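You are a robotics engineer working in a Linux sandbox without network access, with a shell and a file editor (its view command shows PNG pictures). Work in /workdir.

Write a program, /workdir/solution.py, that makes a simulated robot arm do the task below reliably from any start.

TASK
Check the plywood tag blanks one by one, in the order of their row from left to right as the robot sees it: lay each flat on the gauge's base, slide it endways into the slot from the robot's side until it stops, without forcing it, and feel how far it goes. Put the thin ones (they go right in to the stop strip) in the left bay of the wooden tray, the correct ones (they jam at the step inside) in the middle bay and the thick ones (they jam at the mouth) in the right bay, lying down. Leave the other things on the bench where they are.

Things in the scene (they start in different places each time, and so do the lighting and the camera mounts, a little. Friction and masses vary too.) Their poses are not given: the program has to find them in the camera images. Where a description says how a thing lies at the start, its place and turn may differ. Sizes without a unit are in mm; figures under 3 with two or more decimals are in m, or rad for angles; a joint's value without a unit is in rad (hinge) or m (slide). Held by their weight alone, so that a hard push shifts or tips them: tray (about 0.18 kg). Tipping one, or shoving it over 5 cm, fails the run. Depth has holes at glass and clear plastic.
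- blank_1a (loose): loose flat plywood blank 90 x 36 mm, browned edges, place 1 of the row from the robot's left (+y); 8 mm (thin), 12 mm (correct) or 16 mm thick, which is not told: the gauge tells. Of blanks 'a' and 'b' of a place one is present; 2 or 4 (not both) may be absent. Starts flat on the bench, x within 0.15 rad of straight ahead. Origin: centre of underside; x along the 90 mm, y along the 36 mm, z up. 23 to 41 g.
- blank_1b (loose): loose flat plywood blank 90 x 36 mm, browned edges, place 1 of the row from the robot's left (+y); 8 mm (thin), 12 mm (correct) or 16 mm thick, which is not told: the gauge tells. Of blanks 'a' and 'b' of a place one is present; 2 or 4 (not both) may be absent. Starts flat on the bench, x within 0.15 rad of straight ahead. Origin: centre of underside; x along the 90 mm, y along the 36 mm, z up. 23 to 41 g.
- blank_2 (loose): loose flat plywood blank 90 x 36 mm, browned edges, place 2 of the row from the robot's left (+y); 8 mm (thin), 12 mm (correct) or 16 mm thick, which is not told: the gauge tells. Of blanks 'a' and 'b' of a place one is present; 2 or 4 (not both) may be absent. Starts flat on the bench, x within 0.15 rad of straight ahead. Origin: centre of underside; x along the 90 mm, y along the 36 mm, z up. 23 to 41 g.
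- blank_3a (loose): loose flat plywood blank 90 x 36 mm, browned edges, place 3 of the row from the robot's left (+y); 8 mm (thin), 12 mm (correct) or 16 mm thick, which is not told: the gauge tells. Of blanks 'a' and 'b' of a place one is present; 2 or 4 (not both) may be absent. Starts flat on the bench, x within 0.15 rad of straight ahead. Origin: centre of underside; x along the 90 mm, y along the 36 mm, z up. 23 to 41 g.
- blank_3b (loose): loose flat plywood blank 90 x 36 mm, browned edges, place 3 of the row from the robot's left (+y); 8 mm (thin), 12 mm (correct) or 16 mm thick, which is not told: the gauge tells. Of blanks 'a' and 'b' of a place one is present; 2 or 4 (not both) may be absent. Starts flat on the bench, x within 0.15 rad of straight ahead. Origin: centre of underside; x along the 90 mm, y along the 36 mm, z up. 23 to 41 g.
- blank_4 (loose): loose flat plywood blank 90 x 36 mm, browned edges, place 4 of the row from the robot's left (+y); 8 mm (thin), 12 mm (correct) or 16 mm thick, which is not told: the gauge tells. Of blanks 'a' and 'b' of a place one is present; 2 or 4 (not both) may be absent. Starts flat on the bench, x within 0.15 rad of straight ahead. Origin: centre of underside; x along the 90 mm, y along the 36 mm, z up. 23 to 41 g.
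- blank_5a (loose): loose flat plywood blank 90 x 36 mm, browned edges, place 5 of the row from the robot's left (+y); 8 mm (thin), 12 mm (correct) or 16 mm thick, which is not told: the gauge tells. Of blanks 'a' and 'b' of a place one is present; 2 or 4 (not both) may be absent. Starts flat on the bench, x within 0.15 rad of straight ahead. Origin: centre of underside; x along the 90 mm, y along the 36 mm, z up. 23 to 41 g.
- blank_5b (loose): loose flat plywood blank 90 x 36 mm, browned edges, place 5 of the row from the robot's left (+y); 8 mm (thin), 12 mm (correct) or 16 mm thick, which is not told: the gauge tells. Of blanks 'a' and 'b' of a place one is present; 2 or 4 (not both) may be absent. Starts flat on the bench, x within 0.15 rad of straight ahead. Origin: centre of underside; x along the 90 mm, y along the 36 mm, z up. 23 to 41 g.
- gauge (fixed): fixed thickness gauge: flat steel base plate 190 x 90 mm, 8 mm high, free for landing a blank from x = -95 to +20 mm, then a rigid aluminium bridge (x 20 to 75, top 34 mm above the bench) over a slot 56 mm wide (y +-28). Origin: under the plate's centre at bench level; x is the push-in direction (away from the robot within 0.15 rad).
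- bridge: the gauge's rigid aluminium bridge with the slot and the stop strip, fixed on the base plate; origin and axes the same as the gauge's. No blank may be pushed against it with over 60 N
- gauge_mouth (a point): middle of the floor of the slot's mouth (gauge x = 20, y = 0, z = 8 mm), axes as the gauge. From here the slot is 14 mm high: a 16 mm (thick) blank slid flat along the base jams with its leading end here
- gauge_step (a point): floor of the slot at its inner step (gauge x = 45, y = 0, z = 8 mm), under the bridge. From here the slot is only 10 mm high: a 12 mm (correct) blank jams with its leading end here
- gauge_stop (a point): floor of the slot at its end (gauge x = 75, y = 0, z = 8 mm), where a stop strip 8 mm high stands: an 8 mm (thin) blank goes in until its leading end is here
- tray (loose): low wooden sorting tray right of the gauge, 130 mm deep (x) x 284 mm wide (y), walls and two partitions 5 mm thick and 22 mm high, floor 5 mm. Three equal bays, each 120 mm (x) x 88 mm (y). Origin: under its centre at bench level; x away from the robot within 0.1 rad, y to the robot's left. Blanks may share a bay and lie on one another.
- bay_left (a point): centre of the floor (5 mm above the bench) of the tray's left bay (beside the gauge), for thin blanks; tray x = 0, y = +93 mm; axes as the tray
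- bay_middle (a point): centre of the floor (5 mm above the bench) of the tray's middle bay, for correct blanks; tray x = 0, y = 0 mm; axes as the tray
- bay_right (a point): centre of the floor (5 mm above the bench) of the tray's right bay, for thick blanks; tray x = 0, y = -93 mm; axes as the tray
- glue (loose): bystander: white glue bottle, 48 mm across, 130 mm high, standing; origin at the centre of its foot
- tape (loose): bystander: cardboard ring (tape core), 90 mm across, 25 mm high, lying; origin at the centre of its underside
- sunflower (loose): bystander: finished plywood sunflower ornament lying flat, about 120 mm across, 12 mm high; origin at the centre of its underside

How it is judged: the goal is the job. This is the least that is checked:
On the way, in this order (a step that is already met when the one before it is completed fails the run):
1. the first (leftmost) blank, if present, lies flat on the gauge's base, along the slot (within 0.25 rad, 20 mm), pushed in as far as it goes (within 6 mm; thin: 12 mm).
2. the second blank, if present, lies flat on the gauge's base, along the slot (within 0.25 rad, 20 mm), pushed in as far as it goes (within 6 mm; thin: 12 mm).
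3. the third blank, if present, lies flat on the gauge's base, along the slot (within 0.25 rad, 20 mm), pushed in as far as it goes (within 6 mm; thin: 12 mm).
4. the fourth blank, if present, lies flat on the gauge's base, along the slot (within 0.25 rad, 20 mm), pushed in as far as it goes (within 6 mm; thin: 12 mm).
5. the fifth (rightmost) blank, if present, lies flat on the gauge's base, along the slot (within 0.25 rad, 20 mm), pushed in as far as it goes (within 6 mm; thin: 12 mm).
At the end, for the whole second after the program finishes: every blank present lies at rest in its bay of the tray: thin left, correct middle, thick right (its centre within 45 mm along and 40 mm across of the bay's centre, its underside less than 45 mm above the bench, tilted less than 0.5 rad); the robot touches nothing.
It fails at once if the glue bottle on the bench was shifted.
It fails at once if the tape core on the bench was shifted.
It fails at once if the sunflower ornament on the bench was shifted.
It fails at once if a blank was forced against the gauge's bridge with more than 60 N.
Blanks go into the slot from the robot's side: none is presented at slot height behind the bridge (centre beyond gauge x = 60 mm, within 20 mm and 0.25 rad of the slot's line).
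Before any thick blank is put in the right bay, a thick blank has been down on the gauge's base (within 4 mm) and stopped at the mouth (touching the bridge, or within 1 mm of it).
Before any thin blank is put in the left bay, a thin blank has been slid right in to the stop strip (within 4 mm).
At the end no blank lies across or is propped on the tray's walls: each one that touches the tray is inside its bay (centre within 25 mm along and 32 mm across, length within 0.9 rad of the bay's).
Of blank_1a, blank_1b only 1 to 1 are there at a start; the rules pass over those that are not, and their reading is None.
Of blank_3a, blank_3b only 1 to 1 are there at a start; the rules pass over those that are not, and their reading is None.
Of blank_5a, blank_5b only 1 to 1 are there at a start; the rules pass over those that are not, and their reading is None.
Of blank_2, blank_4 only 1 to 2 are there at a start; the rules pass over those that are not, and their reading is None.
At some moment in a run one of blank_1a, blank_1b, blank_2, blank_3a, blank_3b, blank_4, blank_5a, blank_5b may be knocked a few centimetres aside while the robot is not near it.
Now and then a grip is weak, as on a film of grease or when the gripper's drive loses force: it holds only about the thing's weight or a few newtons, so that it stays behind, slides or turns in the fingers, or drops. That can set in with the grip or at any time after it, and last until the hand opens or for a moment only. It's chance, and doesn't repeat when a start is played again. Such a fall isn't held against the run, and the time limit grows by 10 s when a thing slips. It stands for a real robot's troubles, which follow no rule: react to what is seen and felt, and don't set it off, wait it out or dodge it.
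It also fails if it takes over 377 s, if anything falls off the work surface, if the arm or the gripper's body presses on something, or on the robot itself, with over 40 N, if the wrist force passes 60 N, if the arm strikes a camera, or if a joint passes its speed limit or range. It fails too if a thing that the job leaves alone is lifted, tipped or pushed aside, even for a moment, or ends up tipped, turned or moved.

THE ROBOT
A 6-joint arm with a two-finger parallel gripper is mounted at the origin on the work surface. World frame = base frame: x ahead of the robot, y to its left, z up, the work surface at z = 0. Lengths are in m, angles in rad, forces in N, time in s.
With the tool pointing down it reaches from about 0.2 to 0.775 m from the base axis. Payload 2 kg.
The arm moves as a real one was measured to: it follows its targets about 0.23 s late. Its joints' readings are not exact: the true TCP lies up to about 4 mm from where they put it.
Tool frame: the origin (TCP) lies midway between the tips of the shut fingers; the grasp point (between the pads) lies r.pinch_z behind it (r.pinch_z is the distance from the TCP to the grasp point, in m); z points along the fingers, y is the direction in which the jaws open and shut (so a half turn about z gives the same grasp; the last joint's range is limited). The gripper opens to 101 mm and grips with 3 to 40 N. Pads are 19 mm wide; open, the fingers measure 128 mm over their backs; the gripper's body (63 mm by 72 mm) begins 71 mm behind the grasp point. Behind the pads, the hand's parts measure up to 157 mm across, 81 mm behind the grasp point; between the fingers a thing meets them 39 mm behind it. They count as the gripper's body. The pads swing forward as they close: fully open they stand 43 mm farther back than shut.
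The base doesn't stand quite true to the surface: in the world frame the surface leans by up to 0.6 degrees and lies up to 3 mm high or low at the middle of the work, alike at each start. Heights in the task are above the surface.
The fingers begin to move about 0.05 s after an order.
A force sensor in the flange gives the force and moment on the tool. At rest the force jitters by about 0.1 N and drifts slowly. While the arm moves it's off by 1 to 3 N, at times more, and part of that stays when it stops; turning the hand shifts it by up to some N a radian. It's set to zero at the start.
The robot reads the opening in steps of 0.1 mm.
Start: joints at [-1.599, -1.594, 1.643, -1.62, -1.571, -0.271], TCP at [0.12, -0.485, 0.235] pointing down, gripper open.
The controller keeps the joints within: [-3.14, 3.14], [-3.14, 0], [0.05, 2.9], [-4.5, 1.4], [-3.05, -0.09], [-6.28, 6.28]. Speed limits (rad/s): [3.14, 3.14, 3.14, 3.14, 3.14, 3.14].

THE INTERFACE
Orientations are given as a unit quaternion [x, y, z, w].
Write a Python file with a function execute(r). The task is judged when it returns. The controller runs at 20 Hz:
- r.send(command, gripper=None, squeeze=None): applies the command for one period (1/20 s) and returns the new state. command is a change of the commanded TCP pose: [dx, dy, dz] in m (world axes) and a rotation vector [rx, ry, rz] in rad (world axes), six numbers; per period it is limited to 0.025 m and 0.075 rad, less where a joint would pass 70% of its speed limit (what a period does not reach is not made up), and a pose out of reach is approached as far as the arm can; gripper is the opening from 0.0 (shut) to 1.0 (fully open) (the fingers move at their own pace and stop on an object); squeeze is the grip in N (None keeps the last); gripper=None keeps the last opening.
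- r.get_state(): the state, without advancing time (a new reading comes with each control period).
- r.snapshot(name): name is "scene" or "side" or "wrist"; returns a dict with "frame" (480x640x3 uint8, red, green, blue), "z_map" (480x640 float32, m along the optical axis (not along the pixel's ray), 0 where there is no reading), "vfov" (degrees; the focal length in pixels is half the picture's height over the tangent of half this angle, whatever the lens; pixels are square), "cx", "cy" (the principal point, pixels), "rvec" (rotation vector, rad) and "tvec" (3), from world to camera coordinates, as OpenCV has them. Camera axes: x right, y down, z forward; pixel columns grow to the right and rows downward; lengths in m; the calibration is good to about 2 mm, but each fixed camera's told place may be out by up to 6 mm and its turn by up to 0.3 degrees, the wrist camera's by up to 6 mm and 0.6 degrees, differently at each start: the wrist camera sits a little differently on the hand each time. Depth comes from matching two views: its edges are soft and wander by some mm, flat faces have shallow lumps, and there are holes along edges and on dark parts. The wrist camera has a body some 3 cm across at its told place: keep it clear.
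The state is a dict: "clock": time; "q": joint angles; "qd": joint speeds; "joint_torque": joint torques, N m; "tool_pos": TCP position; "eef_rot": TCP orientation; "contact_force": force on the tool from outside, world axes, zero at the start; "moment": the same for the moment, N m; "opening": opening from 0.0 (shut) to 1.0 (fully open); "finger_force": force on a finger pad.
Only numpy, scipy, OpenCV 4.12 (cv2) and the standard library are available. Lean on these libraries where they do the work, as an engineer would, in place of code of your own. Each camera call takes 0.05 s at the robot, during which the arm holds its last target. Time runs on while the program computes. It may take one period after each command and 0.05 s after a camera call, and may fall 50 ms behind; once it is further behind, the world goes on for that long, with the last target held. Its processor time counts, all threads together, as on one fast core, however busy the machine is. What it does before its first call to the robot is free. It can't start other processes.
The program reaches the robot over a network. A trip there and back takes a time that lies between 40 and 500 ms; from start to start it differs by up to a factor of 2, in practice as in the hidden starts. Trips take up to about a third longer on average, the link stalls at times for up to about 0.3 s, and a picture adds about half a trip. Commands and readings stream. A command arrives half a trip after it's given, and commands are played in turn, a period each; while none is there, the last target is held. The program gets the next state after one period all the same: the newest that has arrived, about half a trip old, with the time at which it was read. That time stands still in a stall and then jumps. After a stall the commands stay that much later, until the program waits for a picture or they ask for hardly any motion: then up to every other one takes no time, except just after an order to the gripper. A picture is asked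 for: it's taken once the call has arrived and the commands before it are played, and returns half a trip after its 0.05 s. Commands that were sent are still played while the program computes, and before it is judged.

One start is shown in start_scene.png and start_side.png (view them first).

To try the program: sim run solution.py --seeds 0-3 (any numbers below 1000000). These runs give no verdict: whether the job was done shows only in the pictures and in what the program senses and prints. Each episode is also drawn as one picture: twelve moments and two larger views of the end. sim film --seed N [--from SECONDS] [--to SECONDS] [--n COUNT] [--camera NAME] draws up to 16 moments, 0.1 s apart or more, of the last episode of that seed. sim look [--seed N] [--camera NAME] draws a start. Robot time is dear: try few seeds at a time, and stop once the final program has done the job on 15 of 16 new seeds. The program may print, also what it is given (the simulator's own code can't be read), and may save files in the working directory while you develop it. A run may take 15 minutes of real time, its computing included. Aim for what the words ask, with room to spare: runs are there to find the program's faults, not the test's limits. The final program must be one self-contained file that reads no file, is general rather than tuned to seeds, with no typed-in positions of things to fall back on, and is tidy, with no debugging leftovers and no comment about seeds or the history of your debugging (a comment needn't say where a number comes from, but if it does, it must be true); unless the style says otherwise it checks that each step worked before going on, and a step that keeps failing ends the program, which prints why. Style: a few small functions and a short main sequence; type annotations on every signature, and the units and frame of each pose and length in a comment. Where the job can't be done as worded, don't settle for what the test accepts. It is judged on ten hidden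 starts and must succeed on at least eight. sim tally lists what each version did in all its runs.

View /workdir/start_scene.png

View /workdir/start_side.png

```bash
cd /workdir; ls -la; sim --help; sim run --help; sim look --help; sim film --help; nproc; python3 -c "import cv2,scipy,numpy;print(cv2.__version__,scipy.__version__,numpy.__version__)"
```

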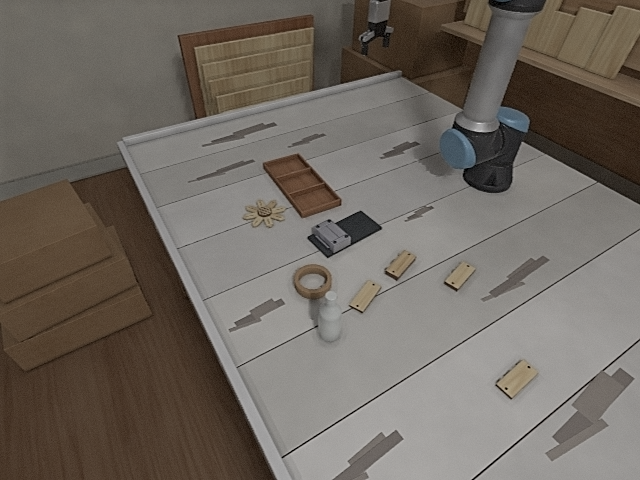

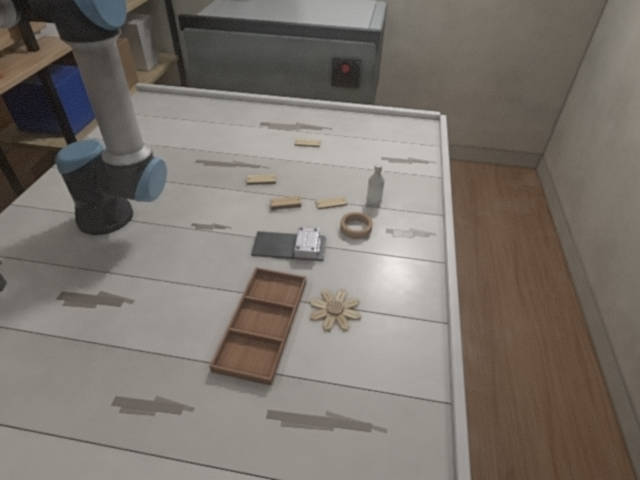

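```text
total 800
drwxr-xr-x  3 agent agent   4096 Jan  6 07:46 .
drwxr-xr-x 23 root  root    4096 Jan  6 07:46 ..
drwxr-xr-x  2 agent agent   4096 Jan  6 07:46 pics
-rw-r--r--  1 agent agent 438481 Jan  1  1970 start_scene.png
-rw-r--r--  1 agent agent 362074 Jan  1  1970 start_side.png
usage: sim [-h] {run,look,film,tally} ...

positional arguments:
  {run,look,film,tally}

options:
  -h, --help            show this help message and exit
usage: sim run [-h] [--seeds SEEDS] [--film] program

positional arguments:
  program

options:
  -h, --help     show this help message and exit
  --seeds SEEDS
  --film
usage: sim look [-h] [--seed SEED] [--camera CAMERA]

options:
  -h, --help       show this help message and exit
  --seed SEED
  --camera CAMERA
usage: sim film [-h] [--seed SEED] [--from START] [--to STOP] [--n N]
                [--camera CAMERA]

options:
  -h, --help       show this help message and exit
  --seed SEED
  --from START
  --to STOP
  --n N
  --camera CAMERA
4
4.12.0 1.16.1 2.3.5
```

```bash
cd /workdir; for s in 1 2 3 4; do sim look --seed $s; done; sim look --seed 1 --camera wrist; ls -la pics .
```

```text
picture: /workdir/pics/look_1.png
picture: /workdir/pics/look_2.png
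picture: /workdir/pics/look_3.png
picture: /workdir/pics/look_4.png
picture: /workdir/pics/look_5.png
.:
total 800
drwxr-xr-x  3 agent agent   4096 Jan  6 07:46 .
drwxr-xr-x 23 root  root    4096 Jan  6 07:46 ..
drwxr-xr-x  2 agent agent   4096 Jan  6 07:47 pics
-rw-r--r--  1 agent agent 438481 Jan  1  1970 start_scene.png
-rw-r--r--  1 agent agent 362074 Jan  1  1970 start_side.png

pics:
total 2112
drwxr-xr-x 2 agent agent   4096 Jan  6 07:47 .
drwxr-xr-x 3 agent agent   4096 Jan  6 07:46 ..
-rw-r--r-- 1 agent agent 445873 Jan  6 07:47 look_1.png
-rw-r--r-- 1 agent agent 440880 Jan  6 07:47 look_2.png
-rw-r--r-- 1 agent agent 446954 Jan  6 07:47 look_3.png
-rw-r--r-- 1 agent agent 437737 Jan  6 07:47 look_4.png
-rw-r--r-- 1 agent agent 372982 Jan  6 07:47 look_5.png
```

```bash
cd /workdir; python3 -c "
import cv2,numpy as np
a=[cv2.imread(f'pics/look_{i}.png') for i in range(1,6)]
print([x.shape for x in a])
cv2.imwrite('m.png',np.vstack([np.hstack(a[:2]),np.hstack(a[2:4]),np.hstack([a[4],a[4]*0])]))"
```

View /workdir/m.png

```text
[(480, 640, 3), (480, 640, 3), (480, 640, 3), (480, 640, 3), (480, 640, 3)]
```

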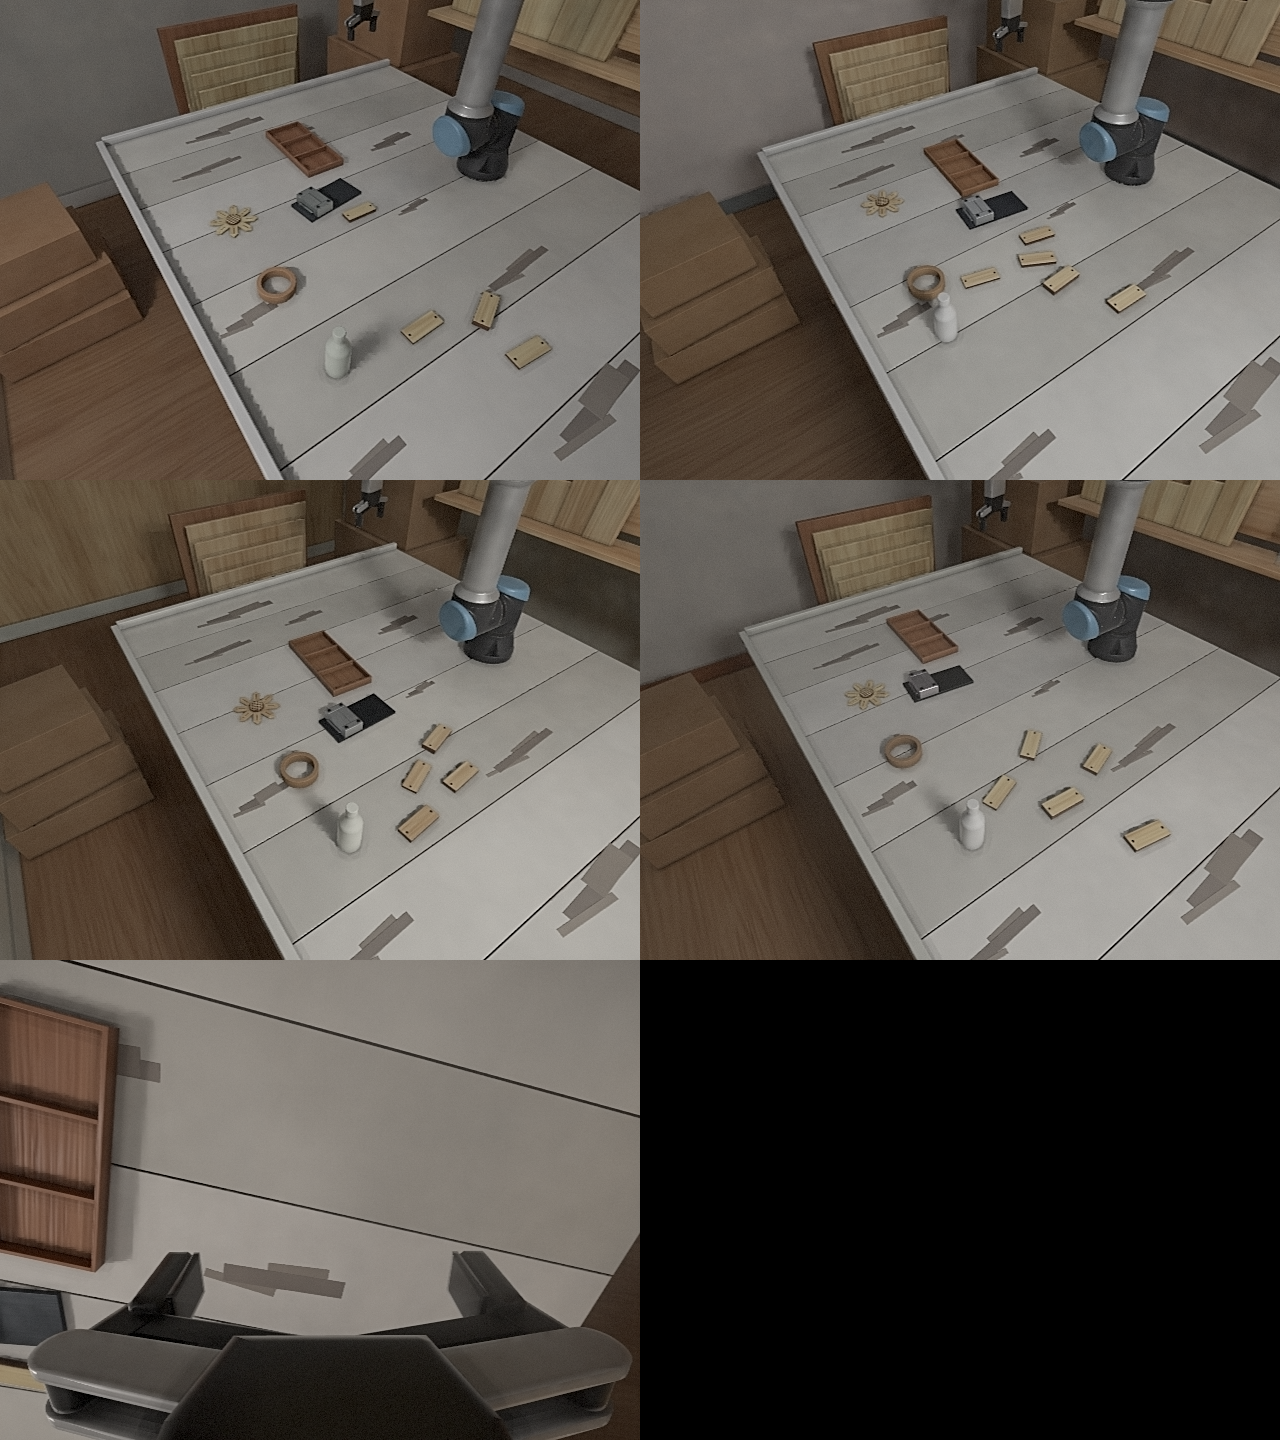

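```bash
cd /workdir; mkdir -p d; cat > probe.py <<'E'
import numpy as np, pickle, time, os
from scipy.spatial.transform import Rotation as R
def execute(r):
    s=r.get_state(); print(s, r.pinch_z, [a for a in dir(r) if not a.startswith('_')])
    out=[]
    def snap(n):
        t=r.get_state()['clock']; p=r.snapshot(n); s=r.get_state(); out.append((n,p,s)); print(n,t,s['clock'],p['vfov'],p['cx'],p['cy'])
        Rc=R.from_rotvec(np.ravel(p['rvec'])); c=-Rc.inv().apply(np.ravel(p['tvec']))
        if n=='wrist':
            Rt=R.from_quat(s['eef_rot']); print(' cam in tool',Rt.inv().apply(c-s['tool_pos']).round(4),(Rt.inv()*Rc.inv()).as_matrix().round(3).tolist())
        else: print(c)
    for n in('scene','side','wrist'): snap(n)
    P=np.array(s['tool_pos']);Q=R.from_quat(s['eef_rot']); print(Q.as_matrix())
    def go(p,q,g=None):
        nonlocal P,Q
        d=np.array(p)-P; w=(q*Q.inv()).as_rotvec(); n=int(max(np.linalg.norm(d)/0.010,np.linalg.norm(w)/0.03,6))
        u=np.linspace(0,1,n+1);u=u*u*(3-2*u)
        for k in np.diff(u): r.send(np.r_[d*k,w*k],gripper=g)
        P=np.array(p);Q=q
        for i in range(20): s=r.send(np.zeros(6),gripper=g)
        print('at',p,np.round(s['tool_pos']-P,5),(R.from_quat(s['eef_rot'])*Q.inv()).as_rotvec().round(4),np.round(s['contact_force'],2),np.round(s['q'],2),s['opening'])
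    def down(y): return R.from_euler('z',y)*R.from_matrix([[1,0,0],[0,-1,0],[0,0,-1]])
    y0=np.arctan2(Q.as_matrix()[1,0],Q.as_matrix()[0,0]); print('yaw',y0)
    q=down(0) if abs(y0)<2 and False else down(y0+1.3)
    print(y0+1.3)
    q=down(np.round((y0+1.3)/np.pi)*np.pi)
    go([0.42,-0.25,0.22],q);snap('wrist')
    go([0.42,0.0,0.22],q);snap('wrist')
    go([0.42,0.25,0.22],q);snap('wrist')
    for g in (0.8,0.6,0.5,0.36,0.0):
        go([0.42,0.25,0.22],q,g);snap('wrist')
    pickle.dump(out,open('d/p%d.pk'%len(os.listdir('d')),'wb'))
E
time sim run probe.py --seeds 1
```

```text
seed 1: ran (18.47 s)
  peaks (forces smoothed over 0.04 s; joint_speed as a share of its limit): {'wrist_N': 0.75, 'joint_speed': 0.22}
  printed:
    {'clock': 0.0, 'q': array([-1.5993  , -1.5939  ,  1.6434  , -1.6203  , -1.5708  , -0.271296]), 'qd': array([-0.00037387,  0.0003038 , -0.00152193,  0.00014013,  0.00218285,
            0.00154192]), 'joint_torque': array([ -0.05916618, -21.36326297, -22.46173743,  -2.42934755,
             0.02938225,   0.04431235]), 'tool_pos': array([ 0.1202159 , -0.48532616,  0.23499387]), 'eef_rot': array([ 7.87532218e-01, -6.16273483e-01, -3.87885630e-07,  2.56822168e-06]), 'contact_force': array([0., 0., 0.]), 'moment': array([0.00975127, 0.00650047, 0.00367439]), 'finger_force': 0.0, 'opening': 1.0003174603174603} 0.015 ['Unreachable', 'get_state', 'pinch_z', 'send', 'snapshot']
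    scene 0.0 0.1833 62.361303071677185 321.02291123587224 240.3686754143921
    [0.99592448 0.58321869 0.71780094]
    side 0.1833 0.4167 56.71645045963283 319.6913653913952 235.70981349673255
    [ 0.76820654 -0.82371393  0.81526719]
    wrist 0.4167 0.6833 66.39401832347585 319.03871665377363 235.49320169175394
     cam in tool [ 0.0801 -0.0063 -0.1739] [[-0.001, -0.932, -0.362], [1.0, -0.001, 0.0], [-0.001, -0.362, 0.932]]
    [[ 2.40413989e-01 -9.70670445e-01 -3.77639870e-06]
     [-9.70670445e-01 -2.40413989e-01 -3.56702738e-06]
     [ 2.55450898e-06  4.52320189e-06 -1.00000000e+00]]
    yaw -1.32800400000097
    -0.02800400000097003
    at [0.42, -0.25, 0.22] [-1.e-05 -0.e+00  0.e+00] [ 0. -0. -0.] [ 1.11  4.73 -0.12] [-0.81 -1.62  1.71 -1.66 -1.57 -0.81] 1.0003174603174603
    wrist 3.875 4.1417 66.39401832347585 319.03871665377363 235.49320169175394
     cam in tool [ 0.0801 -0.0063 -0.1739] [[-0.001, -0.932, -0.362], [1.0, -0.001, 0.0], [-0.0, -0.362, 0.932]]
    at [0.42, 0.0, 0.22] [ 0.e+00 -2.e-05  0.e+00] [-0. -0.  0.] [0.83 3.9  0.12] [-0.32 -1.79  1.85 -1.63 -1.57 -0.32] 1.0003174603174603
    wrist 6.4 6.6833 66.39401832347585 319.03871665377363 235.49320169175394
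     cam in tool [ 0.0801 -0.0063 -0.1739] [[-0.001, -0.932, -0.362], [1.0, -0.001, 0.0], [-0.001, -0.362, 0.932]]
    at [0.42, 0.25, 0.22] [ 0.e+00 -2.e-05 -0.e+00] [-0. -0.  0.] [0.73 3.96 0.11] [ 0.26 -1.62  1.71 -1.66 -1.57  0.26] 1.0003174603174603
    wrist 8.925 9.2083 66.39401832347585 319.03871665377363 235.49320169175394
     cam in tool [ 0.0801 -0.0063 -0.1739] [[-0.001, -0.932, -0.362], [1.0, -0.001, 0.0], [-0.0, -0.362, 0.932]]
    at [0.42, 0.25, 0.22] [-0.e+00 -0.e+00 -1.e-05] [-0.  0.  0.] [1.05 3.82 0.4 ] [ 0.26 -1.62  1.71 -1.66 -1.57  0.26] 0.8005257936507937
    wrist 10.5167 10.8 66.39401832347585 319.03871665377363 235.49320169175394
     cam in tool [ 0.0801 -0.0063 -0.1739] [[-0.001, -0.932, -0.362], [1.0, -0.001, 0.0], [-0.001, -0.362, 0.932]]
    at [0.42, 0.25, 0.22] [ 0.e+00 -0.e+00 -1.e-05] [-0.  0.  0.] [ 1.07  4.03 -0.03] [ 0.26 -1.62  1.71 -1.66 -1.57  0.26] 0.599375
    wrist 12.1 12.3833 66.39401832347585 319.03871665377363 235.49320169175394
     cam in tool [ 0.0801 -0.0063 -0.1739] [[-0.001, -0.932, -0.362], [1.0, -0.001, 0.0], [-0.001, -0.362, 0.932]]
    at [0.42, 0.25, 0.22] [ 0. -0.  0.] [-0. -0. -0.] [1.23 4.02 0.07] [ 0.26 -1.62  1.71 -1.66 -1.57  0.26] 0.5001587301587301
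    wrist 13.6833 13.9667 66.39401832347585 319.03871665377363 235.49320169175394
     cam in tool [ 0.0801 -0.0063 -0.1739] [[-0.001, -0.932, -0.362], [1.0, -0.001, 0.0], [-0.001, -0.362, 0.932]]
    at [0.42, 0.25, 0.22] [ 0. -0.  0.] [-0. -0. -0.] [0.86 4.08 0.37] [ 0.26 -1.62  1.71 -1.66 -1.57  0.26] 0.36016865079365074
    wrist 15.2667 15.5333 66.39401832347585 319.03871665377363 235.49320169175394
     cam in tool [ 0.0801 -0.0063 -0.1739] [[-0.001, -0.932, -0.362], [1.0, -0.001, 0.0], [-0.001, -0.362, 0.932]]
    at [0.42, 0.25, 0.22] [ 0. -0.  0.] [-0. -0. -0.] [1.   3.83 0.04] [ 0.26 -1.62  1.71 -1.66 -1.57  0.26] -0.0
    wrist 16.8417 17.1083 66.39401832347585 319.03871665377363 235.49320169175394
     cam in tool [ 0.0801 -0.0063 -0.1739] [[-0.001, -0.932, -0.362], [1.0, -0.001, 0.0], [-0.001, -0.362, 0.932]]
seed 1 drawn, picture: /workdir/pics/film_1_1.png
1 run

real	0m13.205s
user	0m0.026s
sys	0m0.000s
```

```bash
cd /workdir; python3 -c "
import cv2,numpy as np,pickle
o=pickle.load(open('d/p0.pk','rb'))
def dz(p):
    from scipy.spatial.transform import Rotation as R
    f=240/np.tan(np.radians(p['vfov'])/2);v,u=np.mgrid[:480,:640];z=p['z_map']
    X=np.stack([(u-p['cx'])/f*z,(v-p['cy'])/f*z,z],-1);W=(X-np.ravel(p['tvec']))@R.from_rotvec(np.ravel(p['rvec'])).as_matrix()
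    im=cv2.applyColorMap(np.clip((W[...,2]+.01)/.05*255,0,255).astype('u1'),cv2.COLORMAP_TURBO);im[z==0]=0;return im
cv2.imwrite('m.png',np.vstack([np.hstack([o[i][1]['frame'][...,::-1],dz(o[i][1])]) for i in (0,3,4,5)]))
cv2.imwrite('m2.png',np.vstack([np.hstack([o[i][1]['frame'][...,::-1] for i in j]) for j in ((6,7),(9,10))]))"
```

View /workdir/m.png

View /workdir/m2.png

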